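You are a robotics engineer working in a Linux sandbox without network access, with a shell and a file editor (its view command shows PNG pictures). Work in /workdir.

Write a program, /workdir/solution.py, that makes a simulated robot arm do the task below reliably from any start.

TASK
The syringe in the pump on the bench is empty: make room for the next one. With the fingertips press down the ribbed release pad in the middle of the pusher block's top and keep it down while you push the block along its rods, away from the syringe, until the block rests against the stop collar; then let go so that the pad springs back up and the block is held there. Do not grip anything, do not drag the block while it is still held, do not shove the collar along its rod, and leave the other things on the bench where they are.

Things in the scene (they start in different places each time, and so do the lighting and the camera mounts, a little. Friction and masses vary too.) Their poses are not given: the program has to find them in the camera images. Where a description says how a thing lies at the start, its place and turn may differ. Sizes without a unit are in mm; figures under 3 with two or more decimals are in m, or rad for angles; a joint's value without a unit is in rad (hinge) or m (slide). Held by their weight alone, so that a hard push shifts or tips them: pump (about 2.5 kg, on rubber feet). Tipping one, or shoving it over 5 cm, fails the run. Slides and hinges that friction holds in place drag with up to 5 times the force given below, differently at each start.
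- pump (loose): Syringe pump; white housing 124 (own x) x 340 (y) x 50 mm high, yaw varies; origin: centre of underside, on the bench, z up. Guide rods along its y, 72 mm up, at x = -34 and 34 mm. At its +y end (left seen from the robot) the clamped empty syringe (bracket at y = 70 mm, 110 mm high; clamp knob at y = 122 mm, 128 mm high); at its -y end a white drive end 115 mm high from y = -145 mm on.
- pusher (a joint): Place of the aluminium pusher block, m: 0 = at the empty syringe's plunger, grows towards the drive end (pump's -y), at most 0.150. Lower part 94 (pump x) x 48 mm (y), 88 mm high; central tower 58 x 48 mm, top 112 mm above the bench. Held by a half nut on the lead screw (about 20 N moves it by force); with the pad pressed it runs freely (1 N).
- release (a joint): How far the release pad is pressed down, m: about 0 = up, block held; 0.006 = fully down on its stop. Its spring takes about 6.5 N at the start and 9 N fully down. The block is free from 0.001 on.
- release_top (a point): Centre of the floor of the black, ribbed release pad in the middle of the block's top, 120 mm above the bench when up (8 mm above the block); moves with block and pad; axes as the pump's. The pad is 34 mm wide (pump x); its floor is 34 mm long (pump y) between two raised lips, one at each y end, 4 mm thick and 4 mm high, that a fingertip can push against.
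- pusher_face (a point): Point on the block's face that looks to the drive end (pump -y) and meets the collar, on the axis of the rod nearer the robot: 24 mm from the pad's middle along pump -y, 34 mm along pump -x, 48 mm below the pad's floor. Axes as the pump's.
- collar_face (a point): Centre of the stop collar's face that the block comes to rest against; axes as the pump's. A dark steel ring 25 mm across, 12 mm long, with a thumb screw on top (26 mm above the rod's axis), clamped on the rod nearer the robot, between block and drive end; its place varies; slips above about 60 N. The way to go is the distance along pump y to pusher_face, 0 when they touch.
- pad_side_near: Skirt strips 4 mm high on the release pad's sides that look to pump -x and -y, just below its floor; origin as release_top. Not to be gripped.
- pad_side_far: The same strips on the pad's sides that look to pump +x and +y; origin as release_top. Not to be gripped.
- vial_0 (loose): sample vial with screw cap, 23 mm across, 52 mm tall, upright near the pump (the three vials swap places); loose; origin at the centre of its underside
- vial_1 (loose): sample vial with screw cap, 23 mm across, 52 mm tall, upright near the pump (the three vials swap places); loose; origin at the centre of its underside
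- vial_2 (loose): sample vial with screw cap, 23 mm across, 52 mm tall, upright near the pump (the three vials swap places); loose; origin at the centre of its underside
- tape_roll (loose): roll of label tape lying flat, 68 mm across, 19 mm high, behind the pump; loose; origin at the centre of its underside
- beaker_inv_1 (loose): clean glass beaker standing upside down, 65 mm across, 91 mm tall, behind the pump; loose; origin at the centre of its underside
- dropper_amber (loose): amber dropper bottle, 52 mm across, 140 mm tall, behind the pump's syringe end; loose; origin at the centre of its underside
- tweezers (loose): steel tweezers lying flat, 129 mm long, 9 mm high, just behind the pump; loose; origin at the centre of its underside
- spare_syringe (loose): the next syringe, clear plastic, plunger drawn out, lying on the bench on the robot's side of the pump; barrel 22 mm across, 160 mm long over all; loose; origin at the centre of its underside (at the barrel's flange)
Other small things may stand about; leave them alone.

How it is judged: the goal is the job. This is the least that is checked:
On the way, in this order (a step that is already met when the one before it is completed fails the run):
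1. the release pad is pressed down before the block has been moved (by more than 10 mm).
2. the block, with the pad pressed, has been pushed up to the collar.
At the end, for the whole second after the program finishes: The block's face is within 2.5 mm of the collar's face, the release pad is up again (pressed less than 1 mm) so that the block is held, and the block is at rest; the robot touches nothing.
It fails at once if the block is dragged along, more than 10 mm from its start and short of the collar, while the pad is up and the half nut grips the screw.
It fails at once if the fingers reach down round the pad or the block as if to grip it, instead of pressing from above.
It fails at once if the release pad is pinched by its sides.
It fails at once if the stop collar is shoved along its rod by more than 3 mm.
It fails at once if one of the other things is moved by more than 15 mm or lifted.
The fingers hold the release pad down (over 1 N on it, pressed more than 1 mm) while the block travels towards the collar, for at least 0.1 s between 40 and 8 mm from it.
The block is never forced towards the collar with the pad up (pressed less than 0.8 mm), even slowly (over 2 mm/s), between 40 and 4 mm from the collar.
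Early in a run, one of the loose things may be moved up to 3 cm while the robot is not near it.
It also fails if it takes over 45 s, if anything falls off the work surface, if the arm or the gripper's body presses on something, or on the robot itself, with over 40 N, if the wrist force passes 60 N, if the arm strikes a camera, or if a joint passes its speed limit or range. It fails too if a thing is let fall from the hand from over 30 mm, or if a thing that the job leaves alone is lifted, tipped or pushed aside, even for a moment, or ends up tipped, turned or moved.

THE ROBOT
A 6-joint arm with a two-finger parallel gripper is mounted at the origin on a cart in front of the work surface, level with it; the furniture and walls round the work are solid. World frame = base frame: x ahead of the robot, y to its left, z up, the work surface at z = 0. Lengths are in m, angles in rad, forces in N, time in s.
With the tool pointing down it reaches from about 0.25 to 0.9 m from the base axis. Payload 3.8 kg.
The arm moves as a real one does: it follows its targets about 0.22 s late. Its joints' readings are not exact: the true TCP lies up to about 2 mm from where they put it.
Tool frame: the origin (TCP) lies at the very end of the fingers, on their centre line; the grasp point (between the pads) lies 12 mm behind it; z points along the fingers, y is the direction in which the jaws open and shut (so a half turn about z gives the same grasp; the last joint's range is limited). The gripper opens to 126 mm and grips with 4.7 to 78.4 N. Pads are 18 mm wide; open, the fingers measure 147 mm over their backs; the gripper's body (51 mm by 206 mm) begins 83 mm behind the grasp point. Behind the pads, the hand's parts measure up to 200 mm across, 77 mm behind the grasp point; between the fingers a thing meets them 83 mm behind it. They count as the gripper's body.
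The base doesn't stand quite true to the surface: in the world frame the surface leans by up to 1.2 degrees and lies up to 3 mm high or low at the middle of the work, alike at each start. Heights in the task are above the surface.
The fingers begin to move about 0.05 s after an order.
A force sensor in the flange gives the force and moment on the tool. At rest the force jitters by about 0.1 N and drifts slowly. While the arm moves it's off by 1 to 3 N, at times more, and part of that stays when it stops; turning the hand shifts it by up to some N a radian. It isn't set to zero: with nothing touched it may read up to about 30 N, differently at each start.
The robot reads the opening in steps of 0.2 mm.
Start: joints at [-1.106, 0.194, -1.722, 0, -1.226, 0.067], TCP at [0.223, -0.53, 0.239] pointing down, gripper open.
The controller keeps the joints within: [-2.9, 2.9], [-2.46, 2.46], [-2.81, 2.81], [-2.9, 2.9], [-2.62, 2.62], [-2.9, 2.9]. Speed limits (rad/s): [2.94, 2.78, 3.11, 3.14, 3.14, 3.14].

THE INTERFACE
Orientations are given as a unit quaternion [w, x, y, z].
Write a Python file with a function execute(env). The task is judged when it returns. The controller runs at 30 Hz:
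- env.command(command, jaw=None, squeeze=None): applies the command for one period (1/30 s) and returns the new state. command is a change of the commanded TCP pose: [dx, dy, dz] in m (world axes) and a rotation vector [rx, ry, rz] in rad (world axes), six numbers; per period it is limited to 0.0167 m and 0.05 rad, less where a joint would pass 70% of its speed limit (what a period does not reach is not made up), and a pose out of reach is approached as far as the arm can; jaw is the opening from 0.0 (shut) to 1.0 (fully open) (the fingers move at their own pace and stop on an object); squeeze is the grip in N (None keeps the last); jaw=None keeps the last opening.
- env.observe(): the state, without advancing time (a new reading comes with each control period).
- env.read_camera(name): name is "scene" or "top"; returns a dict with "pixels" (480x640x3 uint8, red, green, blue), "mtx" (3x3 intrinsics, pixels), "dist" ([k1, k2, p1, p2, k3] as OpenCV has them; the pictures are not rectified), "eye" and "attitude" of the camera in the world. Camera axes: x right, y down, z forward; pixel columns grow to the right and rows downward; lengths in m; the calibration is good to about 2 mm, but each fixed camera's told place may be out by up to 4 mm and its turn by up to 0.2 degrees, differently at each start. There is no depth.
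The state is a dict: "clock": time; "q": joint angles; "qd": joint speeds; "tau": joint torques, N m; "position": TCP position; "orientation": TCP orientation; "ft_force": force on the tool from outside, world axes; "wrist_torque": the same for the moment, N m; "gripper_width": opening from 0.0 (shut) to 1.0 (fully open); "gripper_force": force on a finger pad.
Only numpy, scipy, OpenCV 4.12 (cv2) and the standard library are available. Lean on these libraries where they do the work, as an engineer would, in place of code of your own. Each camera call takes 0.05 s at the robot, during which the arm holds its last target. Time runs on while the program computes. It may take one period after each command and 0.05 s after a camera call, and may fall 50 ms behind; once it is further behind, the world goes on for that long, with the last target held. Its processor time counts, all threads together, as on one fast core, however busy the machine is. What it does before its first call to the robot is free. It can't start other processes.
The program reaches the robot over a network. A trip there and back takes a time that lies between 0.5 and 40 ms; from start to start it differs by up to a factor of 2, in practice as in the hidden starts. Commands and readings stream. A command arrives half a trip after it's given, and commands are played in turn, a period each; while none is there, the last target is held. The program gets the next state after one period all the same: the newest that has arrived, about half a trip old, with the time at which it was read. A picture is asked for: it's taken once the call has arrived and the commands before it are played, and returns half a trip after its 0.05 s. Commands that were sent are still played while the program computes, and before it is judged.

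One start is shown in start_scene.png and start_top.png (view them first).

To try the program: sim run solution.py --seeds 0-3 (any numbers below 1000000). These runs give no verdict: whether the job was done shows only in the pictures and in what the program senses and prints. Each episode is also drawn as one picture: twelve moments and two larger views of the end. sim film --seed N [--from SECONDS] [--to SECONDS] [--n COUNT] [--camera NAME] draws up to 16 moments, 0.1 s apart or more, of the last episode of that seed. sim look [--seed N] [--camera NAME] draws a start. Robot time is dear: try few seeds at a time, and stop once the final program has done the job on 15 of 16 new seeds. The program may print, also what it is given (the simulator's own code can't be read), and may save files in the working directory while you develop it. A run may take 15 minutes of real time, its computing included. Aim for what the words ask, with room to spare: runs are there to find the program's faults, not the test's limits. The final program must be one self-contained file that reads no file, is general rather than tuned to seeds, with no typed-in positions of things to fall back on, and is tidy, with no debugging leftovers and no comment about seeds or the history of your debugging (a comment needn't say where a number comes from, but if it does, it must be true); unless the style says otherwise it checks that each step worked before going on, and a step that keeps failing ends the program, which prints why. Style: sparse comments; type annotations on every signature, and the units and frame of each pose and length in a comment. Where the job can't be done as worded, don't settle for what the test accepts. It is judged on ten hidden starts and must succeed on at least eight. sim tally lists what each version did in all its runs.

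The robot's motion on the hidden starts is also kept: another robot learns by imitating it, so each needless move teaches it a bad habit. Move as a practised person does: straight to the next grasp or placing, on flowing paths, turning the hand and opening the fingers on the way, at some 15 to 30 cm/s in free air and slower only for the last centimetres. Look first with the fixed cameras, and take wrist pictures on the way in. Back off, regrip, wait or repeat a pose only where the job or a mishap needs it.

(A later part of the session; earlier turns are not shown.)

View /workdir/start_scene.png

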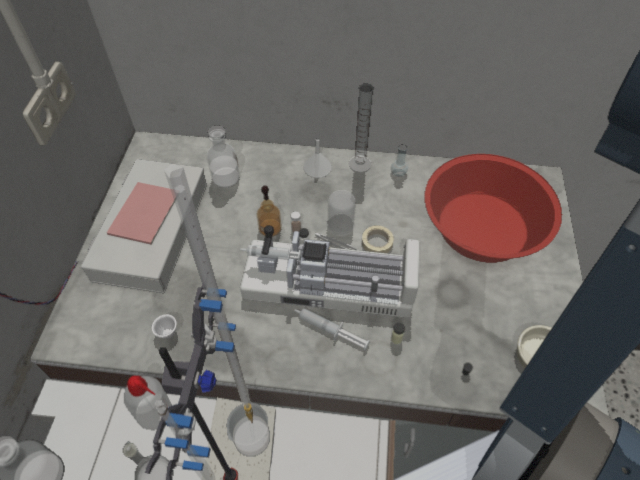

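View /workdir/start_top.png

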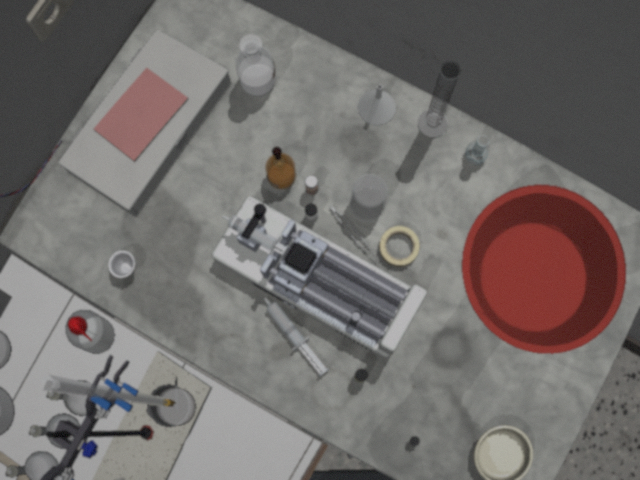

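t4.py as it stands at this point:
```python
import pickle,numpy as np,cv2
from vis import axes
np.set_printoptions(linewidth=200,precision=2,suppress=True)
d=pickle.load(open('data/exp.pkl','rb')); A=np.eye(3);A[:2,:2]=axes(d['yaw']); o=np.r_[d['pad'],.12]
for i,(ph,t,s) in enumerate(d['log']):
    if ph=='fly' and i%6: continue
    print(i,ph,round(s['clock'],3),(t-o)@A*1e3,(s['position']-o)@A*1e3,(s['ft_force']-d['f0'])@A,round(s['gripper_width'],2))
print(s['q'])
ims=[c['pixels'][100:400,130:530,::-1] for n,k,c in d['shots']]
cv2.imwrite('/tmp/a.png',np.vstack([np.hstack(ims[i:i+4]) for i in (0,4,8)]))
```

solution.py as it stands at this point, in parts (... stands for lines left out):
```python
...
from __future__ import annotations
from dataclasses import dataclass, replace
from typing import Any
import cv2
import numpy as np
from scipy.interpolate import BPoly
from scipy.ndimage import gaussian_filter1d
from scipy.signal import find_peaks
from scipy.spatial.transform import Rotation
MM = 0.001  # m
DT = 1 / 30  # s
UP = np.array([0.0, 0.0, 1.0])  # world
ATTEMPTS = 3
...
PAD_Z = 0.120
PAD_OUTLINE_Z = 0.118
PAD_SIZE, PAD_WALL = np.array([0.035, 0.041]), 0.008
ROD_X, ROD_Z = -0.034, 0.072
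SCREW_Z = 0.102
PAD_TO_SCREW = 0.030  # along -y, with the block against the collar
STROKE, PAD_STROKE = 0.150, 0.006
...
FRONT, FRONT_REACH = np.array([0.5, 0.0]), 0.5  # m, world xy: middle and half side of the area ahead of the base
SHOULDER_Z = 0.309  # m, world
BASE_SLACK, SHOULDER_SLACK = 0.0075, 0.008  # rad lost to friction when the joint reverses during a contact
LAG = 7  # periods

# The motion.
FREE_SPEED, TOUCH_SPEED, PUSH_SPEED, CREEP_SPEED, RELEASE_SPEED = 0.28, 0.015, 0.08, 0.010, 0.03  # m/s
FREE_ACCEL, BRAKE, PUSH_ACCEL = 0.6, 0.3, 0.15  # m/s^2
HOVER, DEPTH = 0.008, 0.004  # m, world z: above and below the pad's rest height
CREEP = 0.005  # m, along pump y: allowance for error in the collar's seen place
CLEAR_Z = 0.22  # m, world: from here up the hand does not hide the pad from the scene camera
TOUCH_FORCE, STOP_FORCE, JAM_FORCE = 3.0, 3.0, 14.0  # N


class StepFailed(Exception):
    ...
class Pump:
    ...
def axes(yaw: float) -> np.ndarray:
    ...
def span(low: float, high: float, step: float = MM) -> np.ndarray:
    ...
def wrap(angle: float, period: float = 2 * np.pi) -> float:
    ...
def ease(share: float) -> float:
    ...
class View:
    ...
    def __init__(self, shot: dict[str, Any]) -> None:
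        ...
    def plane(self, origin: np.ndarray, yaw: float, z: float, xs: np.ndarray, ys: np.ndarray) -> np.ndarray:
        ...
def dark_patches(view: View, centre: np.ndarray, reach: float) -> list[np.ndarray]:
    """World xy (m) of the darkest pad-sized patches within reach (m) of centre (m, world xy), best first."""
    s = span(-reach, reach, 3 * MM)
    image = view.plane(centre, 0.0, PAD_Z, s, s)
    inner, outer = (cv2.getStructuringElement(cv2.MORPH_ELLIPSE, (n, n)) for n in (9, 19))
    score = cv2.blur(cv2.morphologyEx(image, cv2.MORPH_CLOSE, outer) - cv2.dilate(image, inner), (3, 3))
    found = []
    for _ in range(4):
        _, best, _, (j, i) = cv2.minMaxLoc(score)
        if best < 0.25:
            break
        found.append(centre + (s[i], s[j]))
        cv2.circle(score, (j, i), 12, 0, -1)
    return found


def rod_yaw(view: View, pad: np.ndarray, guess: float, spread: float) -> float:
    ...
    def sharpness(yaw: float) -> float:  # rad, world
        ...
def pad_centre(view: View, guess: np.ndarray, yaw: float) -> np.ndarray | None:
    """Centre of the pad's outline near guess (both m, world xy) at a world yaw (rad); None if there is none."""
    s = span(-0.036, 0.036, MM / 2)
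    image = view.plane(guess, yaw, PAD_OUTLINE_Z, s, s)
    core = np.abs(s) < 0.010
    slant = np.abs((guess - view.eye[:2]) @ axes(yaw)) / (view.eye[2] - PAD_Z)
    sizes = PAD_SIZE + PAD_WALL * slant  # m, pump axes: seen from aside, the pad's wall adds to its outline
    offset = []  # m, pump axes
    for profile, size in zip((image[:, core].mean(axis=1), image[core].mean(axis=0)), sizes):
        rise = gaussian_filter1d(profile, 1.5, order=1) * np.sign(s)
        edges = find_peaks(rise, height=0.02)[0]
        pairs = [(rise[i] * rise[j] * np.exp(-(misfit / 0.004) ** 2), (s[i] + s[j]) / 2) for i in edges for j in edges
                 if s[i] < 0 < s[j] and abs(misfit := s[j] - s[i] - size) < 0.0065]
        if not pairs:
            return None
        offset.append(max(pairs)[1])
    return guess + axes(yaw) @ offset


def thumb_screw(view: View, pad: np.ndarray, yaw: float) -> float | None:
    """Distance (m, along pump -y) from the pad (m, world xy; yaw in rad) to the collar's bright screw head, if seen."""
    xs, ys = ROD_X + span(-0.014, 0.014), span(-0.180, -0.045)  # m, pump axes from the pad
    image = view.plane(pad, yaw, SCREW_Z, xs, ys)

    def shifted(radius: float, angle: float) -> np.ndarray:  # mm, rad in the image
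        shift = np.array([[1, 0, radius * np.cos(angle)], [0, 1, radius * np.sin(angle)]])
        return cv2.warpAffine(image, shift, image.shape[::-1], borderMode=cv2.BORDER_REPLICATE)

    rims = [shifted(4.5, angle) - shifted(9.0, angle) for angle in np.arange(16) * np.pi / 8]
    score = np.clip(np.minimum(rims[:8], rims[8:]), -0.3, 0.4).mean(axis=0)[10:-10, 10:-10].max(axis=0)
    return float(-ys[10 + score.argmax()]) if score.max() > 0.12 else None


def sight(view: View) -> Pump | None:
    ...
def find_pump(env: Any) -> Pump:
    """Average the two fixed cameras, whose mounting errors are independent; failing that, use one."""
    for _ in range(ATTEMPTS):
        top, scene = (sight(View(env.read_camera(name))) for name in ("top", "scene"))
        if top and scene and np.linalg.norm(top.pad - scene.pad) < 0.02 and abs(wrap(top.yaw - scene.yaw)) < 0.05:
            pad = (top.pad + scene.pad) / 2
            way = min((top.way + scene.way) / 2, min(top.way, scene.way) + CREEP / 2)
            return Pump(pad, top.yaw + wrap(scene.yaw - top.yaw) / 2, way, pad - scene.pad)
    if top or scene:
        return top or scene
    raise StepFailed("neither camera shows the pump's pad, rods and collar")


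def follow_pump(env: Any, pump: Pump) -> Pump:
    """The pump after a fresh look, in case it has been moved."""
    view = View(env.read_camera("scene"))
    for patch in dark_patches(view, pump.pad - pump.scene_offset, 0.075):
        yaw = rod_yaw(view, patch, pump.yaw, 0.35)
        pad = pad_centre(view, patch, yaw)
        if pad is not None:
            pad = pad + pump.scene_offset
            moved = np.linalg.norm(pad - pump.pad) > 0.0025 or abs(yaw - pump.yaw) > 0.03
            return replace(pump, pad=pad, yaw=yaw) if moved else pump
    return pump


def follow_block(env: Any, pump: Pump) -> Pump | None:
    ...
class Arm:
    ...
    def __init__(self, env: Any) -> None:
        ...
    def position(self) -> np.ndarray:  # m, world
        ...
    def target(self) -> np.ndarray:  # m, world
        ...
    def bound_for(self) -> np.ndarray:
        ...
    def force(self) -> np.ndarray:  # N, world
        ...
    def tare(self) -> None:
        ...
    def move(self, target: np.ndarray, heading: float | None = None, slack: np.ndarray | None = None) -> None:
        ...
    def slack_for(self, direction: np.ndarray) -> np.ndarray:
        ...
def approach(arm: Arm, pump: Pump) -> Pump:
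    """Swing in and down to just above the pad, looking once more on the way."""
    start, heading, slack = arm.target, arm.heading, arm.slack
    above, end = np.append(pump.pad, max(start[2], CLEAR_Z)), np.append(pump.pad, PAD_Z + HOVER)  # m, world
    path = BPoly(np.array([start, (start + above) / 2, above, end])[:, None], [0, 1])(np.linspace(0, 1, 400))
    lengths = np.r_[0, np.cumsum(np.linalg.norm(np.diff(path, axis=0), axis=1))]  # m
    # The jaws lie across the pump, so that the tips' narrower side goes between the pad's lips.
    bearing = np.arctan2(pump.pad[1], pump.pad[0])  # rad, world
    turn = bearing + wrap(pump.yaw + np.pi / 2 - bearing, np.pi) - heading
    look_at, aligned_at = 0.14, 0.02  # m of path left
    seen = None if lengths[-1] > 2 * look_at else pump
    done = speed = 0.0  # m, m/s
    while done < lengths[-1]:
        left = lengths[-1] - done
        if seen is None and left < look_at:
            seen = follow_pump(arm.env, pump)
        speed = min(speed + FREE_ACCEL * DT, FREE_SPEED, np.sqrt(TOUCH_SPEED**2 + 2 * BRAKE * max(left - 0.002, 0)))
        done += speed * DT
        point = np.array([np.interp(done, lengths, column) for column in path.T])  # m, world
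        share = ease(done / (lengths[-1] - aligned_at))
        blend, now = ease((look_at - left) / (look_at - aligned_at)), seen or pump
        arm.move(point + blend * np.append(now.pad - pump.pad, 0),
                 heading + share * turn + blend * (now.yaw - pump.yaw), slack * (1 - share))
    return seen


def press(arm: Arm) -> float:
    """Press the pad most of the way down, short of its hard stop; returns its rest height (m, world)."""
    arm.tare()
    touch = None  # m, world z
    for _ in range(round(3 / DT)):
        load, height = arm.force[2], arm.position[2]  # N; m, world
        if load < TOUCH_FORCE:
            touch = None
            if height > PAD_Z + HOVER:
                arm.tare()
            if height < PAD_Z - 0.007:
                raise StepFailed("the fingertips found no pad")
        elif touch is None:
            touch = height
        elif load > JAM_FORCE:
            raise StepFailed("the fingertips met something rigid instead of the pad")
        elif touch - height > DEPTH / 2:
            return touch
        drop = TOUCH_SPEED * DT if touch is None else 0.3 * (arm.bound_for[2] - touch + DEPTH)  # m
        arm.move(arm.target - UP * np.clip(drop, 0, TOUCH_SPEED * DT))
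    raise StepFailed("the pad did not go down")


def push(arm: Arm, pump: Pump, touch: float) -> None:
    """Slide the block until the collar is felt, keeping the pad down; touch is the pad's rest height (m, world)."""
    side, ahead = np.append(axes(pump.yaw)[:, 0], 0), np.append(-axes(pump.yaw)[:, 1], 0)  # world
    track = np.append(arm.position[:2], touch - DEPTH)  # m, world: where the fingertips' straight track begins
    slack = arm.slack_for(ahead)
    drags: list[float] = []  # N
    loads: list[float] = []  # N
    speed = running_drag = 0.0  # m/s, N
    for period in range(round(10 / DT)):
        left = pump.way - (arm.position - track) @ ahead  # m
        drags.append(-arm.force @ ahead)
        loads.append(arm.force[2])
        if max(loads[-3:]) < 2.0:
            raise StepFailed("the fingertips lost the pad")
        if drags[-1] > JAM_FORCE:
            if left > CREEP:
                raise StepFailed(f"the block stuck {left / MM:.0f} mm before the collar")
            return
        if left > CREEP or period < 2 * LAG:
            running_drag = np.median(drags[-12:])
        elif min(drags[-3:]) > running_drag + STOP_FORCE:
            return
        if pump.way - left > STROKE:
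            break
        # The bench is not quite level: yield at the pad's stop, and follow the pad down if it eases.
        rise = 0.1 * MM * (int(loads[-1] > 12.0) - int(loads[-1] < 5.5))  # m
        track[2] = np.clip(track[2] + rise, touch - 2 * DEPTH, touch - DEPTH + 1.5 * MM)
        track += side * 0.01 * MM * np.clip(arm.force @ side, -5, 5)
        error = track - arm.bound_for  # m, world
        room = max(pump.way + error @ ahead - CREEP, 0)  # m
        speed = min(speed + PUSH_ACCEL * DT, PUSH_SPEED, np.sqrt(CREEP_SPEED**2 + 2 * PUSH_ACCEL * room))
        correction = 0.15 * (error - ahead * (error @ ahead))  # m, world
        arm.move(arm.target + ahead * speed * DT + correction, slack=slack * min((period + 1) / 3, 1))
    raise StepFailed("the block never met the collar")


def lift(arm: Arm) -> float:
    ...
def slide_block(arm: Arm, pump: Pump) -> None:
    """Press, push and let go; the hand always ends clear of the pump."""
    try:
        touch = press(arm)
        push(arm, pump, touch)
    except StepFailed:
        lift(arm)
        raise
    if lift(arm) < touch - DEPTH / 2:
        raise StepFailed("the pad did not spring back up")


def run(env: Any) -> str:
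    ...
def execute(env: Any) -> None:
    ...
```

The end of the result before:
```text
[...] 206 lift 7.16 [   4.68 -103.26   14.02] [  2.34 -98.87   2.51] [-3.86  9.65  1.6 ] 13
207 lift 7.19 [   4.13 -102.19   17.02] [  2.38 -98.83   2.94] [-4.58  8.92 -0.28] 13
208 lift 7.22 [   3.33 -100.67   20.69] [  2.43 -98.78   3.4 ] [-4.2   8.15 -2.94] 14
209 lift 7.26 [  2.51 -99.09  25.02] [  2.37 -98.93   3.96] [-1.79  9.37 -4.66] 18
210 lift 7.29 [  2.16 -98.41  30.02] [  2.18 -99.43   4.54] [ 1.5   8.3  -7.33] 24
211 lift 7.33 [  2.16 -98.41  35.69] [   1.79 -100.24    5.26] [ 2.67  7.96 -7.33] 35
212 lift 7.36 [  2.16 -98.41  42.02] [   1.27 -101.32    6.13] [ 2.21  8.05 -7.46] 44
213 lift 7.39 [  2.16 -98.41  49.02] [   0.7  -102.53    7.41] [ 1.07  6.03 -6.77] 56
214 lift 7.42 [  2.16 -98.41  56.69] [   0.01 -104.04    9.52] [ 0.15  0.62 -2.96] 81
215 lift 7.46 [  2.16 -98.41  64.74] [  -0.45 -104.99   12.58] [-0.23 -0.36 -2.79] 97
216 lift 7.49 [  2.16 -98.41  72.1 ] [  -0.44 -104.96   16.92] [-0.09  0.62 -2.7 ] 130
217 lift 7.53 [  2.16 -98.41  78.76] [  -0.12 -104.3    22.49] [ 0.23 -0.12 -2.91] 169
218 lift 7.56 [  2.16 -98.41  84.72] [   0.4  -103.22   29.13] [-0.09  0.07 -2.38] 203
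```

```bash
cd /workdir; python3 - <<'E'
s=open('solution.py').read()
s=s.replace('''    if lift(arm) < touch - DEPTH / 2:
''','''    floor = min(touch, PAD_Z + 2 * MM)  # m, world z: a higher touch may have been on a lip
    if lift(arm) < floor - DEPTH / 2:
''')
s=s.replace("HOVER, DEPTH = 0.008, 0.004 ","HOVER, DEPTH = 0.008, 0.0045 ")
s=s.replace('''            moved = np.linalg.norm(pad - pump.pad) > 0.0025 or abs(yaw - pump.yaw) > 0.03
            return replace(pump, pad=pad, yaw=yaw) if moved else pump''','''            return replace(pump, pad=pad, yaw=yaw) if np.linalg.norm(pad - pump.pad) > 2.5 * MM else pump''')
s=s.replace('''    s = span(-reach, reach, 3 * MM)
''','''    s = span(-reach, reach, 3 * MM)  # m, world axes from centre
''')
s=s.replace('''    s = span(-0.036, 0.036, MM / 2)
''','''    s = span(-0.036, 0.036, MM / 2)  # m, pump axes from guess
''')
s=s.replace('''            pad = (top.pad + scene.pad) / 2
            way = min((top.way + scene.way) / 2, min(top.way, scene.way) + CREEP / 2)
''','''            pad = (top.pad + scene.pad) / 2  # m, world xy
            way = min((top.way + scene.way) / 2, min(top.way, scene.way) + CREEP / 2)  # m, erring short
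''')
s=s.replace("            pad = pad + pump.scene_offset\n","            pad = pad + pump.scene_offset  # m, world xy\n")
s=s.replace("    start, heading, slack = arm.target, arm.heading, arm.slack\n","    start, heading, slack = arm.target, arm.heading, arm.slack  # m and rad, world\n")
s=s.replace("np.pi) - heading\n","np.pi) - heading  # rad about world z\n")
s=s.replace("        left = lengths[-1] - done\n","        left = lengths[-1] - done  # m of path\n")
s=s.replace("    slack = arm.slack_for(ahead)\n","    slack = arm.slack_for(ahead)  # m and rad, world\n")
s=s.replace("""["q"][0]
""","""["q"][0]  # rad
""")
s=s.replace("(arm.position - track) @ ahead  # m\n","(arm.position - track) @ ahead  # m, along pump -y\n")
s=s.replace("CREEP, 0)  # m\n","CREEP, 0)  # m, along pump -y\n").replace("< 5.5))  # m\n","< 5.5))  # m, world z\n").replace("touch + DEPTH)  # m\n","touch + DEPTH)  # m, world z\n")
s=s.replace('''"""Distance (m, along pump -y) from the pad (m, world xy; yaw in rad) to the collar's bright screw head, if seen."""''','''"""Distance (m, along pump -y) from the pad (m, world xy; world yaw in rad) to the collar's screw, if seen."""''')
s=s.replace("    rims = [shifted","    # The screw's round head is brighter than its surroundings on both sides, whichever way one crosses it.\n    rims = [shifted")
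open('solution.py','w').write(s)
E
awk 'length>120' solution.py; cat solution.py
```

```text
"""Press a syringe pump's release pad with the shut fingertips and slide its pusher block to the stop collar."""
from __future__ import annotations

from dataclasses import dataclass, replace
from typing import Any

import cv2
import numpy as np
from scipy.interpolate import BPoly
from scipy.ndimage import gaussian_filter1d
from scipy.signal import find_peaks
from scipy.spatial.transform import Rotation

MM = 0.001  # m
DT = 1 / 30  # s
UP = np.array([0.0, 0.0, 1.0])  # world
ATTEMPTS = 3

# The pump: m, pump axes, heights above the bench.
PAD_Z = 0.120
PAD_OUTLINE_Z = 0.118
PAD_SIZE, PAD_WALL = np.array([0.035, 0.041]), 0.008
ROD_X, ROD_Z = -0.034, 0.072
SCREW_Z = 0.102
PAD_TO_SCREW = 0.030  # along -y, with the block against the collar
STROKE, PAD_STROKE = 0.150, 0.006

# The arm.
FRONT, FRONT_REACH = np.array([0.5, 0.0]), 0.5  # m, world xy: middle and half side of the area ahead of the base
SHOULDER_Z = 0.309  # m, world
BASE_SLACK, SHOULDER_SLACK = 0.0075, 0.008  # rad lost to friction when the joint reverses during a contact
LAG = 7  # periods

# The motion.
FREE_SPEED, TOUCH_SPEED, PUSH_SPEED, CREEP_SPEED, RELEASE_SPEED = 0.28, 0.015, 0.08, 0.010, 0.03  # m/s
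FREE_ACCEL, BRAKE, PUSH_ACCEL = 0.6, 0.3, 0.15  # m/s^2
HOVER, DEPTH = 0.008, 0.0045  # m, world z: above and below the pad's rest height
CREEP = 0.005  # m, along pump y: allowance for error in the collar's seen place
CLEAR_Z = 0.22  # m, world: from here up the hand does not hide the pad from the scene camera
TOUCH_FORCE, STOP_FORCE, JAM_FORCE = 3.0, 3.0, 14.0  # N


class StepFailed(Exception):
    pass


@dataclass
class Pump:
    pad: np.ndarray  # m, world xy of the release pad's centre
    yaw: float  # rad, heading of pump x in the world
    way: float  # m, along pump -y from the block's face to the collar's
    scene_offset: np.ndarray  # m, world xy: to be added to a place seen by the scene camera alone


def axes(yaw: float) -> np.ndarray:
    """Columns: pump x and y in world xy, for a yaw in rad."""
    return np.array([[np.cos(yaw), -np.sin(yaw)], [np.sin(yaw), np.cos(yaw)]])


def span(low: float, high: float, step: float = MM) -> np.ndarray:
    """Even samples from low to high (m or rad)."""
    return np.arange(low, high + step / 2, step)


def wrap(angle: float, period: float = 2 * np.pi) -> float:
    """The equivalent angle (rad) nearest zero."""
    return (angle + period / 2) % period - period / 2


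def ease(share: float) -> float:
    share = float(np.clip(share, 0, 1))
    return share * share * (3 - 2 * share)


class View:
    """One camera picture, resampled on level planes."""

    def __init__(self, shot: dict[str, Any]) -> None:
        self.grey = np.maximum.reduce(cv2.split(shot["pixels"])).astype(np.float32)
        self.mtx = np.asarray(shot["mtx"], float)  # pixels
        self.dist = np.asarray(shot["dist"], float)
        self.eye = np.asarray(shot["eye"], float)  # m, world
        self.rot = Rotation.from_quat(shot["attitude"], scalar_first=True).as_matrix()  # camera to world

    def plane(self, origin: np.ndarray, yaw: float, z: float, xs: np.ndarray, ys: np.ndarray) -> np.ndarray:
        """Log brightness [x, y] at world height z (m) on a grid (m) about origin (m, world xy), turned by yaw (rad)."""
        turn = axes(yaw)
        grid = np.zeros((3, 3))  # takes (column, row, 1) to the ray from the eye: m, world axes
        grid[:2, 0] = turn[:, 1] * (ys[1] - ys[0])
        grid[:2, 1] = turn[:, 0] * (xs[1] - xs[0])
        grid[:, 2] = np.append(origin + turn @ (xs[0], ys[0]), z) - self.eye
        u, v = cv2.initUndistortRectifyMap(
            self.mtx, self.dist, np.linalg.inv(self.rot.T @ grid), np.eye(3), (len(ys), len(xs)), cv2.CV_32FC1)
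        return np.log(10 + cv2.remap(self.grey, u, v, cv2.INTER_LINEAR, borderMode=cv2.BORDER_REPLICATE))


def dark_patches(view: View, centre: np.ndarray, reach: float) -> list[np.ndarray]:
    """World xy (m) of the darkest pad-sized patches within reach (m) of centre (m, world xy), best first."""
    s = span(-reach, reach, 3 * MM)  # m, world axes from centre
    image = view.plane(centre, 0.0, PAD_Z, s, s)
    inner, outer = (cv2.getStructuringElement(cv2.MORPH_ELLIPSE, (n, n)) for n in (9, 19))
    score = cv2.blur(cv2.morphologyEx(image, cv2.MORPH_CLOSE, outer) - cv2.dilate(image, inner), (3, 3))
    found = []
    for _ in range(4):
        _, best, _, (j, i) = cv2.minMaxLoc(score)
        if best < 0.25:
            break
        found.append(centre + (s[i], s[j]))
        cv2.circle(score, (j, i), 12, 0, -1)
    return found


def rod_yaw(view: View, pad: np.ndarray, guess: float, spread: float) -> float:
    """The world yaw within spread of guess (all rad) at which the rods beyond the pad (m, world xy) line up best."""
    xs, ys = span(-0.07, 0.07, 1.5 * MM), span(-0.135, -0.035, 4 * MM)  # m, pump axes from the pad

    def sharpness(yaw: float) -> float:  # rad, world
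        return float(np.square(np.diff(np.exp(view.plane(pad, yaw, ROD_Z, xs, ys)).mean(axis=1))).sum())

    coarse = max(guess + span(-spread, spread, 0.035), key=sharpness)
    return float(max(coarse + span(-0.03, 0.03, 0.003), key=sharpness))


def pad_centre(view: View, guess: np.ndarray, yaw: float) -> np.ndarray | None:
    """Centre of the pad's outline near guess (both m, world xy) at a world yaw (rad); None if there is none."""
    s = span(-0.036, 0.036, MM / 2)  # m, pump axes from guess
    image = view.plane(guess, yaw, PAD_OUTLINE_Z, s, s)
    core = np.abs(s) < 0.010
    slant = np.abs((guess - view.eye[:2]) @ axes(yaw)) / (view.eye[2] - PAD_Z)
    sizes = PAD_SIZE + PAD_WALL * slant  # m, pump axes: seen from aside, the pad's wall adds to its outline
    offset = []  # m, pump axes
    for profile, size in zip((image[:, core].mean(axis=1), image[core].mean(axis=0)), sizes):
        rise = gaussian_filter1d(profile, 1.5, order=1) * np.sign(s)
        edges = find_peaks(rise, height=0.02)[0]
        pairs = [(rise[i] * rise[j] * np.exp(-(misfit / 0.004) ** 2), (s[i] + s[j]) / 2) for i in edges for j in edges
                 if s[i] < 0 < s[j] and abs(misfit := s[j] - s[i] - size) < 0.0065]
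        if not pairs:
            return None
        offset.append(max(pairs)[1])
    return guess + axes(yaw) @ offset


def thumb_screw(view: View, pad: np.ndarray, yaw: float) -> float | None:
    """Distance (m, along pump -y) from the pad (m, world xy; world yaw in rad) to the collar's screw, if seen."""
    xs, ys = ROD_X + span(-0.014, 0.014), span(-0.180, -0.045)  # m, pump axes from the pad
    image = view.plane(pad, yaw, SCREW_Z, xs, ys)

    def shifted(radius: float, angle: float) -> np.ndarray:  # mm, rad in the image
        shift = np.array([[1, 0, radius * np.cos(angle)], [0, 1, radius * np.sin(angle)]])
        return cv2.warpAffine(image, shift, image.shape[::-1], borderMode=cv2.BORDER_REPLICATE)

    # The screw's round head is brighter than its surroundings on both sides, whichever way one crosses it.
    rims = [shifted(4.5, angle) - shifted(9.0, angle) for angle in np.arange(16) * np.pi / 8]
    score = np.clip(np.minimum(rims[:8], rims[8:]), -0.3, 0.4).mean(axis=0)[10:-10, 10:-10].max(axis=0)
    return float(-ys[10 + score.argmax()]) if score.max() > 0.12 else None


def sight(view: View) -> Pump | None:
    """The pump as one camera sees it."""
    for patch in dark_patches(view, FRONT, FRONT_REACH):
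        yaw = rod_yaw(view, patch, 0.0, np.pi)
        pad = pad_centre(view, patch, yaw)
        distance = None if pad is None else thumb_screw(view, pad, yaw)
        if distance is not None:
            return Pump(pad, yaw, distance - PAD_TO_SCREW, np.zeros(2))
    return None


def find_pump(env: Any) -> Pump:
    """Average the two fixed cameras, whose mounting errors are independent; failing that, use one."""
    for _ in range(ATTEMPTS):
        top, scene = (sight(View(env.read_camera(name))) for name in ("top", "scene"))
        if top and scene and np.linalg.norm(top.pad - scene.pad) < 0.02 and abs(wrap(top.yaw - scene.yaw)) < 0.05:
            pad = (top.pad + scene.pad) / 2  # m, world xy
            way = min((top.way + scene.way) / 2, min(top.way, scene.way) + CREEP / 2)  # m, erring short
            return Pump(pad, top.yaw + wrap(scene.yaw - top.yaw) / 2, way, pad - scene.pad)
    if top or scene:
        return top or scene
    raise StepFailed("neither camera shows the pump's pad, rods and collar")


def follow_pump(env: Any, pump: Pump) -> Pump:
    """The pump after a fresh look, in case it has been moved."""
    view = View(env.read_camera("scene"))
    for patch in dark_patches(view, pump.pad - pump.scene_offset, 0.075):
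        yaw = rod_yaw(view, patch, pump.yaw, 0.35)
        pad = pad_centre(view, patch, yaw)
        if pad is not None:
            pad = pad + pump.scene_offset  # m, world xy
            return replace(pump, pad=pad, yaw=yaw) if np.linalg.norm(pad - pump.pad) > 2.5 * MM else pump
    return pump


def follow_block(env: Any, pump: Pump) -> Pump | None:
    """The pump with its block where the scene camera now shows it; None if the pad is hidden."""
    view = View(env.read_camera("scene"))
    side, back = axes(pump.yaw).T  # world xy
    for patch in dark_patches(view, pump.pad - back * pump.way / 2, 0.12):
        pad = pad_centre(view, patch, pump.yaw)
        if pad is not None:
            shift = pad + pump.scene_offset - pump.pad  # m, world xy
            if abs(shift @ side) < 0.012 and shift @ back < 0.01:
                return replace(pump, pad=pump.pad + shift, way=pump.way + shift @ back)
    return None


class Arm:
    """Streams targets for the shut, downward-pointing hand."""

    def __init__(self, env: Any) -> None:
        self.env = env
        self.states = [env.observe()]
        self.targets = [self.position] * (LAG + 1)  # m, world
        tool_x = Rotation.from_quat(self.states[0]["orientation"], scalar_first=True).as_matrix()[:, 0]
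        self.heading = float(np.arctan2(tool_x[1], tool_x[0]))  # rad, of tool x in the world
        self.slack = np.zeros(6)  # m and rad, world: sent on top of the target
        self.zero = self.states[0]["ft_force"]  # N, world

    @property
    def position(self) -> np.ndarray:  # m, world
        return np.array(self.states[-1]["position"])

    @property
    def target(self) -> np.ndarray:  # m, world
        return self.targets[-1]

    @property
    def bound_for(self) -> np.ndarray:
        """Where the TCP will be (m, world) once it has caught up with the targets sent."""
        return self.position + self.target - self.targets[-1 - LAG]

    @property
    def force(self) -> np.ndarray:  # N, world
        return self.states[-1]["ft_force"] - self.zero

    def tare(self) -> None:
        self.zero = np.median([state["ft_force"] for state in self.states[-7:]], axis=0)

    def move(self, target: np.ndarray, heading: float | None = None, slack: np.ndarray | None = None) -> None:
        """One period towards target (m, world) and heading (rad, world); slack is a twist (m and rad, world)."""
        heading = self.heading if heading is None else heading
        slack = self.slack if slack is None else slack
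        step = np.r_[target - self.target, 0, 0, heading - self.heading] + slack - self.slack
        self.states.append(self.env.command(step, jaw=0.0, squeeze=30.0))
        self.targets.append(target)
        self.heading, self.slack = heading, slack

    def slack_for(self, direction: np.ndarray) -> np.ndarray:
        """Twist (m and rad, world) that takes up the slack of base and shoulder for a level push along direction."""
        base = self.states[-1]["q"][0]  # rad
        outward, sideways = np.array([np.cos(base), np.sin(base), 0]), np.array([-np.sin(base), np.cos(base), 0])
        # Coming in and down leaves both joints loaded in their positive sense.
        spin = (UP * BASE_SLACK * np.clip(8 * direction @ sideways, -1, 0)
                + sideways * SHOULDER_SLACK * np.clip(8 * direction @ outward, -1, 0))
        return np.r_[np.cross(spin, self.position - SHOULDER_Z * UP), spin]


def approach(arm: Arm, pump: Pump) -> Pump:
    """Swing in and down to just above the pad, looking once more on the way."""
    start, heading, slack = arm.target, arm.heading, arm.slack  # m and rad, world
    above, end = np.append(pump.pad, max(start[2], CLEAR_Z)), np.append(pump.pad, PAD_Z + HOVER)  # m, world
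    path = BPoly(np.array([start, (start + above) / 2, above, end])[:, None], [0, 1])(np.linspace(0, 1, 400))
    lengths = np.r_[0, np.cumsum(np.linalg.norm(np.diff(path, axis=0), axis=1))]  # m
    # The jaws lie across the pump, so that the tips' narrower side goes between the pad's lips.
    bearing = np.arctan2(pump.pad[1], pump.pad[0])  # rad, world
    turn = bearing + wrap(pump.yaw + np.pi / 2 - bearing, np.pi) - heading  # rad about world z
    look_at, aligned_at = 0.14, 0.02  # m of path left
    seen = None if lengths[-1] > 2 * look_at else pump
    done = speed = 0.0  # m, m/s
    while done < lengths[-1]:
        left = lengths[-1] - done  # m of path
        if seen is None and left < look_at:
            seen = follow_pump(arm.env, pump)
        speed = min(speed + FREE_ACCEL * DT, FREE_SPEED, np.sqrt(TOUCH_SPEED**2 + 2 * BRAKE * max(left - 0.002, 0)))
        done += speed * DT
        point = np.array([np.interp(done, lengths, column) for column in path.T])  # m, world
        share = ease(done / (lengths[-1] - aligned_at))
        blend, now = ease((look_at - left) / (look_at - aligned_at)), seen or pump
        arm.move(point + blend * np.append(now.pad - pump.pad, 0),
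                 heading + share * turn + blend * (now.yaw - pump.yaw), slack * (1 - share))
    return seen


def press(arm: Arm) -> float:
    """Press the pad most of the way down, short of its hard stop; returns its rest height (m, world)."""
    arm.tare()
    touch = None  # m, world z
    for _ in range(round(3 / DT)):
        load, height = arm.force[2], arm.position[2]  # N; m, world
        if load < TOUCH_FORCE:
            touch = None
            if height > PAD_Z + HOVER:
                arm.tare()
            if height < PAD_Z - 0.007:
                raise StepFailed("the fingertips found no pad")
        elif touch is None:
            touch = height
        elif load > JAM_FORCE:
            raise StepFailed("the fingertips met something rigid instead of the pad")
        elif touch - height > DEPTH / 2:
            return touch
        drop = TOUCH_SPEED * DT if touch is None else 0.3 * (arm.bound_for[2] - touch + DEPTH)  # m, world z
        arm.move(arm.target - UP * np.clip(drop, 0, TOUCH_SPEED * DT))
    raise StepFailed("the pad did not go down")


def push(arm: Arm, pump: Pump, touch: float) -> None:
    """Slide the block until the collar is felt, keeping the pad down; touch is the pad's rest height (m, world)."""
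    side, ahead = np.append(axes(pump.yaw)[:, 0], 0), np.append(-axes(pump.yaw)[:, 1], 0)  # world
    track = np.append(arm.position[:2], touch - DEPTH)  # m, world: where the fingertips' straight track begins
    slack = arm.slack_for(ahead)  # m and rad, world
    drags: list[float] = []  # N
    loads: list[float] = []  # N
    speed = running_drag = 0.0  # m/s, N
    for period in range(round(10 / DT)):
        left = pump.way - (arm.position - track) @ ahead  # m, along pump -y
        drags.append(-arm.force @ ahead)
        loads.append(arm.force[2])
        if max(loads[-3:]) < 2.0:
            raise StepFailed("the fingertips lost the pad")
        if drags[-1] > JAM_FORCE:
            if left > CREEP:
                raise StepFailed(f"the block stuck {left / MM:.0f} mm before the collar")
            return
        if left > CREEP or period < 2 * LAG:
            running_drag = np.median(drags[-12:])
        elif min(drags[-3:]) > running_drag + STOP_FORCE:
            return
        if pump.way - left > STROKE:
            break
        # The bench is not quite level: yield at the pad's stop, and follow the pad down if it eases.
        rise = 0.1 * MM * (int(loads[-1] > 12.0) - int(loads[-1] < 5.5))  # m, world z
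        track[2] = np.clip(track[2] + rise, touch - 2 * DEPTH, touch - DEPTH + 1.5 * MM)
        track += side * 0.01 * MM * np.clip(arm.force @ side, -5, 5)
        error = track - arm.bound_for  # m, world
        room = max(pump.way + error @ ahead - CREEP, 0)  # m, along pump -y
        speed = min(speed + PUSH_ACCEL * DT, PUSH_SPEED, np.sqrt(CREEP_SPEED**2 + 2 * PUSH_ACCEL * room))
        correction = 0.15 * (error - ahead * (error @ ahead))  # m, world
        arm.move(arm.target + ahead * speed * DT + correction, slack=slack * min((period + 1) / 3, 1))
    raise StepFailed("the block never met the collar")


def lift(arm: Arm) -> float:
    """Let the pad rise, then rise clear of the pump; returns how high (m, world) the pad followed the fingertips."""
    start, followed = arm.target, arm.position[2]  # m, world
    lead = np.append((start + arm.slack[:3] - arm.position)[:2], 0)  # m, world
    risen = speed = 0.0  # m, m/s
    while (left := CLEAR_Z - start[2] - risen) > 1e-6:
        limit = RELEASE_SPEED if risen < PAD_STROKE else FREE_SPEED
        speed = min(speed + FREE_ACCEL * DT, limit, np.sqrt(2 * FREE_ACCEL * left), left / DT)
        risen += speed * DT
        # The target's lead keeps the block on the collar until the pad is up; after that it would catch the lip.
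        arm.move(start + UP * risen - lead * ease((risen - PAD_STROKE) / 0.02))
        if arm.force[2] > TOUCH_FORCE:
            followed = arm.position[2]
    for _ in range(LAG - 2):
        arm.move(arm.target)
    return followed


def slide_block(arm: Arm, pump: Pump) -> None:
    """Press, push and let go; the hand always ends clear of the pump."""
    try:
        touch = press(arm)
        push(arm, pump, touch)
    except StepFailed:
        lift(arm)
        raise
    floor = min(touch, PAD_Z + 2 * MM)  # m, world z: a higher touch may have been on a lip
    if lift(arm) < floor - DEPTH / 2:
        raise StepFailed("the pad did not spring back up")


def run(env: Any) -> str:
    pump = find_pump(env)
    arm = Arm(env)
    for _ in range(ATTEMPTS):
        pump = approach(arm, pump)
        fault = None
        try:
            slide_block(arm, pump)
        except StepFailed as reason:
            fault = str(reason)
        seen = follow_block(env, pump)
        if fault is None and seen is None:
            return "the block was felt to meet the collar, but the camera could not confirm it"
        if fault is None and seen.way < CREEP:
            return "the block is held against the collar"
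        fault = fault or f"the block stands {seen.way / MM:.0f} mm short of the collar"
        print(f"Attempt failed: {fault}.")
        pump = seen or find_pump(env)
    raise StepFailed(f"{fault}, after {ATTEMPTS} attempts")


def execute(env: Any) -> None:
    try:
        print(f"Done: {run(env)}.")
    except StepFailed as reason:
        print(f"Stopped: {reason}.")
```

```bash
cd /workdir; (cat solution.py; echo '
_fp=find_pump
def find_pump(env):
    p=_fp(env); d=axes(p.yaw)@[0,.011]; return replace(p,pad=p.pad+d,scene_offset=p.scene_offset+d)'; cat wrap.py) > f_rear.py; sim run f_rear.py --seeds 20 > /tmp/o; cat /tmp/o; python3 summ.py /tmp/o; sim run solution.py --seeds 1000-1007
```

```text
seed 20: ran (8.9 s)
  peaks (forces smoothed over 0.04 s; joint_speed as a share of its limit): {'wrist_N': 10.71, 'joint_speed': 0.21}
  printed:
    Done: the block is held against the collar.
    KEY 307249
seed 20 drawn, picture: /workdir/pics/film_18_20.png
1 run
20 307249 pad [587.5 158.9] yaw -37 camdiff [ 0.5 20.9] moved 0.0 touch 4.5 depth 4.1..5.6 Fz 7.1..9.0 Fx 2.2 drag 2.9 stop 7.2 way 62.5 went 59.8 liftFy 0.6..8.3 liftFz -1.1 back 0.00 foll -3.1 gap 2.0 n 1 shots 4
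seed 1000: ran (9.03 s)
  peaks (forces smoothed over 0.04 s; joint_speed as a share of its limit): {'wrist_N': 10.76, 'joint_speed': 0.22}
  printed:
    Done: the block is held against the collar.
seed 1001: ran (9.07 s)
  peaks (forces smoothed over 0.04 s; joint_speed as a share of its limit): {'wrist_N': 11.17, 'joint_speed': 0.26}
  printed:
    Done: the block is held against the collar.
seed 1002: ran (9.62 s)
  peaks (forces smoothed over 0.04 s; joint_speed as a share of its limit): {'wrist_N': 11.0, 'joint_speed': 0.2}
  printed:
    Done: the block is held against the collar.
seed 1003: ran (9.67 s)
  peaks (forces smoothed over 0.04 s; joint_speed as a share of its limit): {'wrist_N': 11.16, 'joint_speed': 0.21}
  printed:
    Done: the block is held against the collar.
seed 1004: ran (9.27 s)
  peaks (forces smoothed over 0.04 s; joint_speed as a share of its limit): {'wrist_N': 11.3, 'joint_speed': 0.21}
  printed:
    Done: the block is held against the collar.
seed 1005: ran (9.43 s)
  peaks (forces smoothed over 0.04 s; joint_speed as a share of its limit): {'wrist_N': 10.91, 'joint_speed': 0.21}
  printed:
    Done: the block is held against the collar.
seed 1006: ran (9.1 s)
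  peaks (forces smoothed over 0.04 s; joint_speed as a share of its limit): {'wrist_N': 10.63, 'joint_speed': 0.21}
  printed:
    Done: the block is held against the collar.
seed 1007: ran (9.52 s)
  peaks (forces smoothed over 0.04 s; joint_speed as a share of its limit): {'wrist_N': 10.42, 'joint_speed': 0.22}
  printed:
    Done: the block is held against the collar.
seed 1000 drawn, picture: /workdir/pics/film_26_1000.png
seed 1001 drawn, picture: /workdir/pics/film_26_1001.png
seed 1002 drawn, picture: /workdir/pics/film_26_1002.png
seed 1003 drawn, picture: /workdir/pics/film_26_1003.png
seed 1004 drawn, picture: /workdir/pics/film_26_1004.png
seed 1005 drawn, picture: /workdir/pics/film_26_1005.png
seed 1006 drawn, picture: /workdir/pics/film_26_1006.png
seed 1007 drawn, picture: /workdir/pics/film_26_1007.png
8 run
```

```bash
cd /workdir; sim run solution.py --seeds 1008-1015 | grep -v drawn; python3 - <<'E'
import cv2,glob,numpy as np
t=[];u=[]
for s in range(1000,1016):
    im=cv2.imread(sorted(glob.glob(f'pics/film_*_{s}.png'))[-1])
    c=cv2.resize(im[675+140:675+340,600+150:600+400],None,fx=1.8,fy=1.8,interpolation=cv2.INTER_CUBIC); cv2.putText(c,str(s),(5,350),0,.7,(0,255,255),2); t.append(c)
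    a=im[0:225,0:300].astype(int); u.append(np.hstack([np.clip(128+1.5*(im[y:y+225,x:x+300]-a),0,255)[60:190,70:220] for y,x in ((0,600),(450,900))]).astype(np.uint8))
cv2.imwrite('/tmp/a.png',np.vstack([np.hstack(t[i:i+4]) for i in range(0,16,4)]))
cv2.imwrite('/tmp/b.png',cv2.resize(np.vstack([np.hstack(u[i:i+2]) for i in range(0,16,2)]),None,fx=1.8,fy=1.8))
E
sim tally solution.py
```

View /tmp/a.png

View /tmp/b.png

```text
seed 1008: ran (9.53 s)
  peaks (forces smoothed over 0.04 s; joint_speed as a share of its limit): {'wrist_N': 11.79, 'joint_speed': 0.24}
  printed:
    Done: the block is held against the collar.
seed 1009: ran (9.36 s)
  peaks (forces smoothed over 0.04 s; joint_speed as a share of its limit): {'wrist_N': 11.05, 'joint_speed': 0.21}
  printed:
    Done: the block is held against the collar.
seed 1010: ran (9.73 s)
  peaks (forces smoothed over 0.04 s; joint_speed as a share of its limit): {'wrist_N': 11.96, 'joint_speed': 0.23}
  printed:
    Done: the block is held against the collar.
seed 1011: ran (9.27 s)
  peaks (forces smoothed over 0.04 s; joint_speed as a share of its limit): {'wrist_N': 11.0, 'joint_speed': 0.21}
  printed:
    Done: the block is held against the collar.
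seed 1012: ran (9.52 s)
  peaks (forces smoothed over 0.04 s; joint_speed as a share of its limit): {'wrist_N': 11.55, 'joint_speed': 0.24}
  printed:
    Done: the block is held against the collar.
seed 1013: ran (8.93 s)
  peaks (forces smoothed over 0.04 s; joint_speed as a share of its limit): {'wrist_N': 11.36, 'joint_speed': 0.21}
  printed:
    Done: the block is held against the collar.
seed 1014: ran (9.3 s)
  peaks (forces smoothed over 0.04 s; joint_speed as a share of its limit): {'wrist_N': 11.54, 'joint_speed': 0.24}
  printed:
    Done: the block is held against the collar.
seed 1015: ran (9.25 s)
  peaks (forces smoothed over 0.04 s; joint_speed as a share of its limit): {'wrist_N': 10.61, 'joint_speed': 0.22}
  printed:
    Done: the block is held against the collar.
8 run
version 1, probe.py: 4 runs, on seeds 0-3; peak wrist force 0 N, highest fall 0 mm, largest shift of a thing to be left alone 0 mm
version 2, exp.py: 1 runs, on seeds 0; peak wrist force 46 N, highest fall 0 mm, largest shift of a thing to be left alone 4 mm
version 3, logged.py: 2 runs, on seeds 0-1; peak wrist force 11 N, highest fall 0 mm, largest shift of a thing to be left alone 0 mm
version 4, logged.py: 6 runs, on seeds 20,23,35,39-40,42; peak wrist force 12 N, highest fall 0 mm, largest shift of a thing to be left alone 0 mm
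version 5, f_rear.py: 1 runs, on seeds 20; peak wrist force 10 N, highest fall 0 mm, largest shift of a thing to be left alone 0 mm
version 6, f_front.py: 1 runs, on seeds 23; peak wrist force 15 N, highest fall 0 mm, largest shift of a thing to be left alone 4 mm
version 7, f_moved.py: 1 runs, on seeds 35; peak wrist force 11 N, highest fall 0 mm, largest shift of a thing to be left alone 0 mm
version 8, f_retry.py: 1 runs, on seeds 42; peak wrist force 11 N, highest fall 0 mm, largest shift of a thing to be left alone 0 mm
version 9, f_rear.py: 1 runs, on seeds 20; peak wrist force 11 N, highest fall 0 mm, largest shift of a thing to be left alone 0 mm
version 10, solution.py as it stands: 16 runs, on seeds 1000-1015; peak wrist force 12 N, highest fall 0 mm, largest shift of a thing to be left alone 0 mm
```

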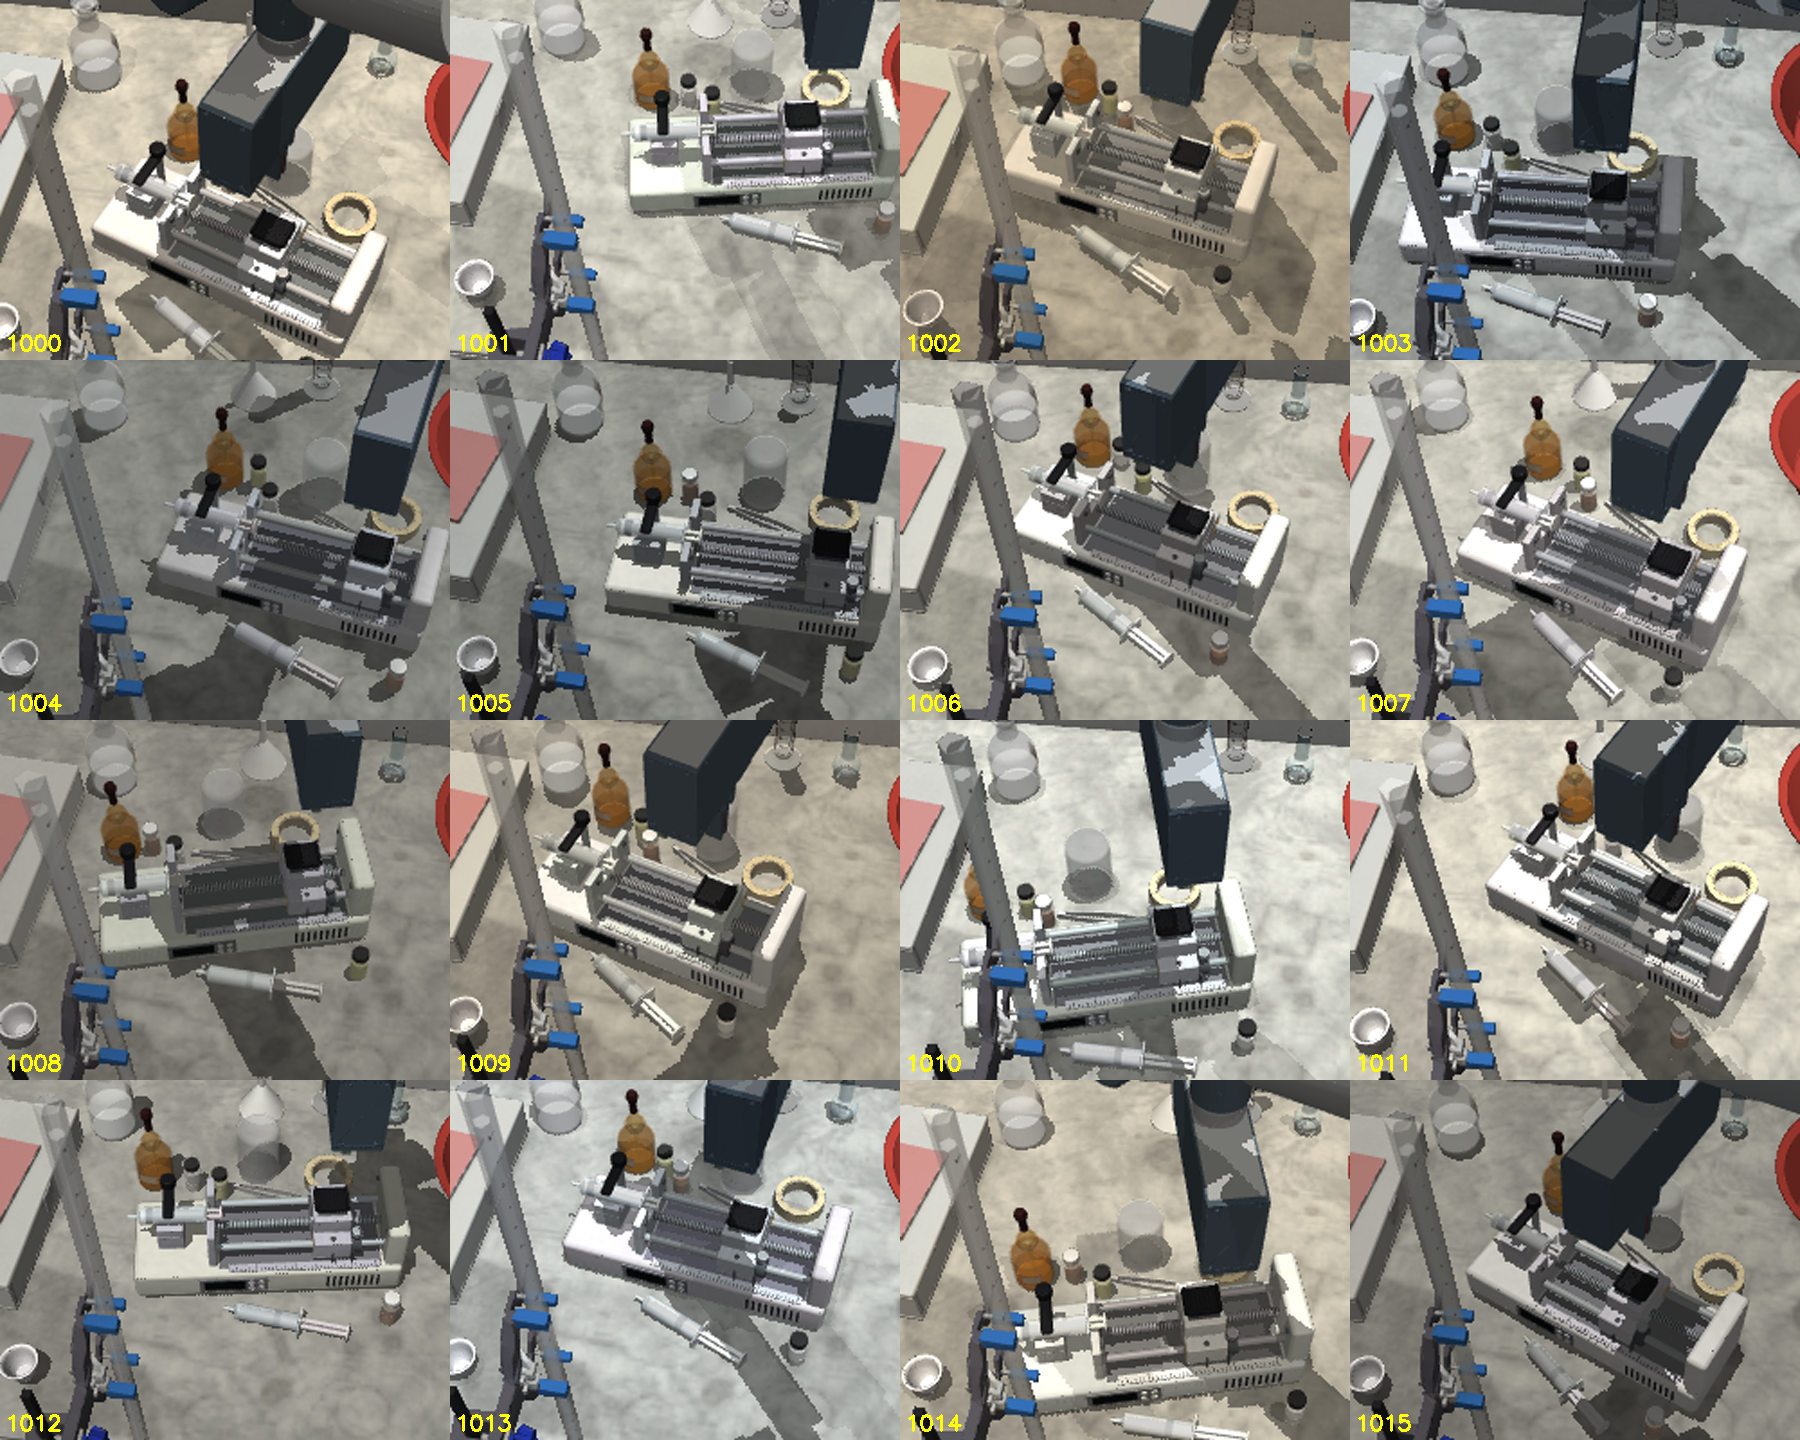

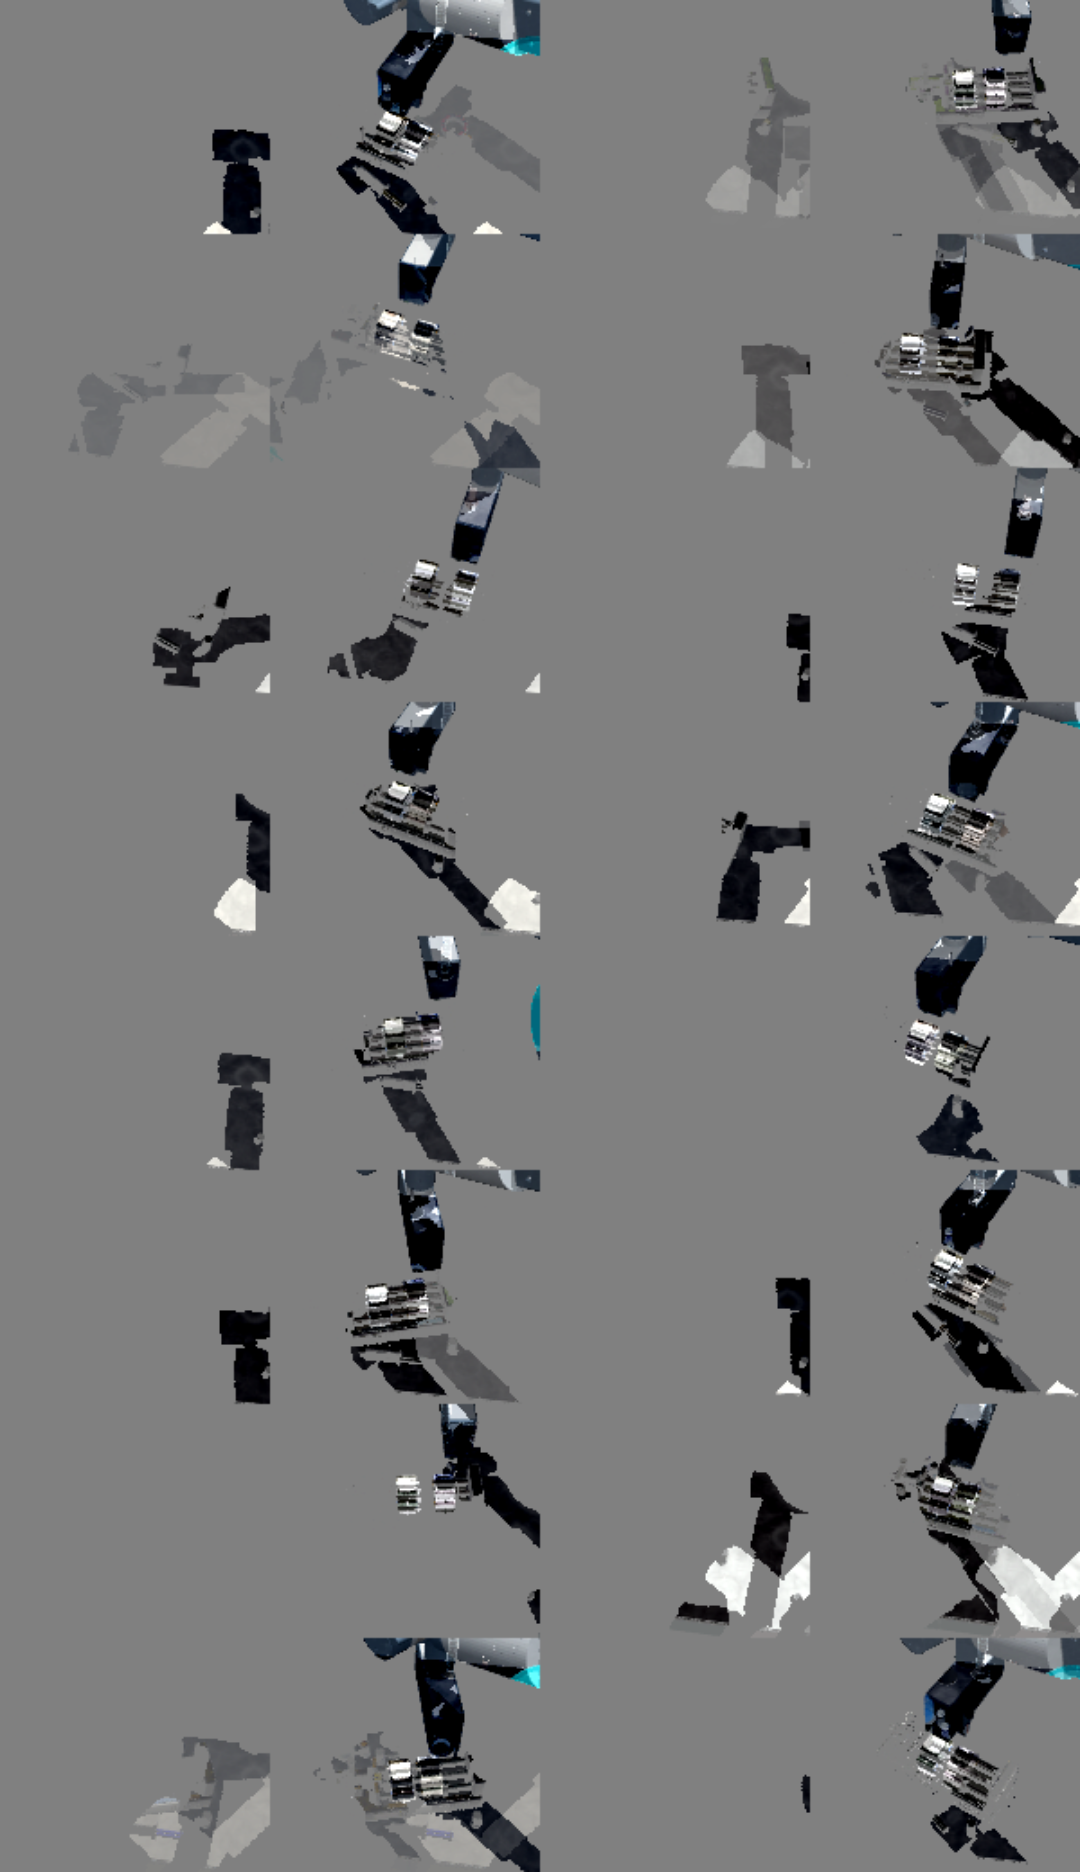

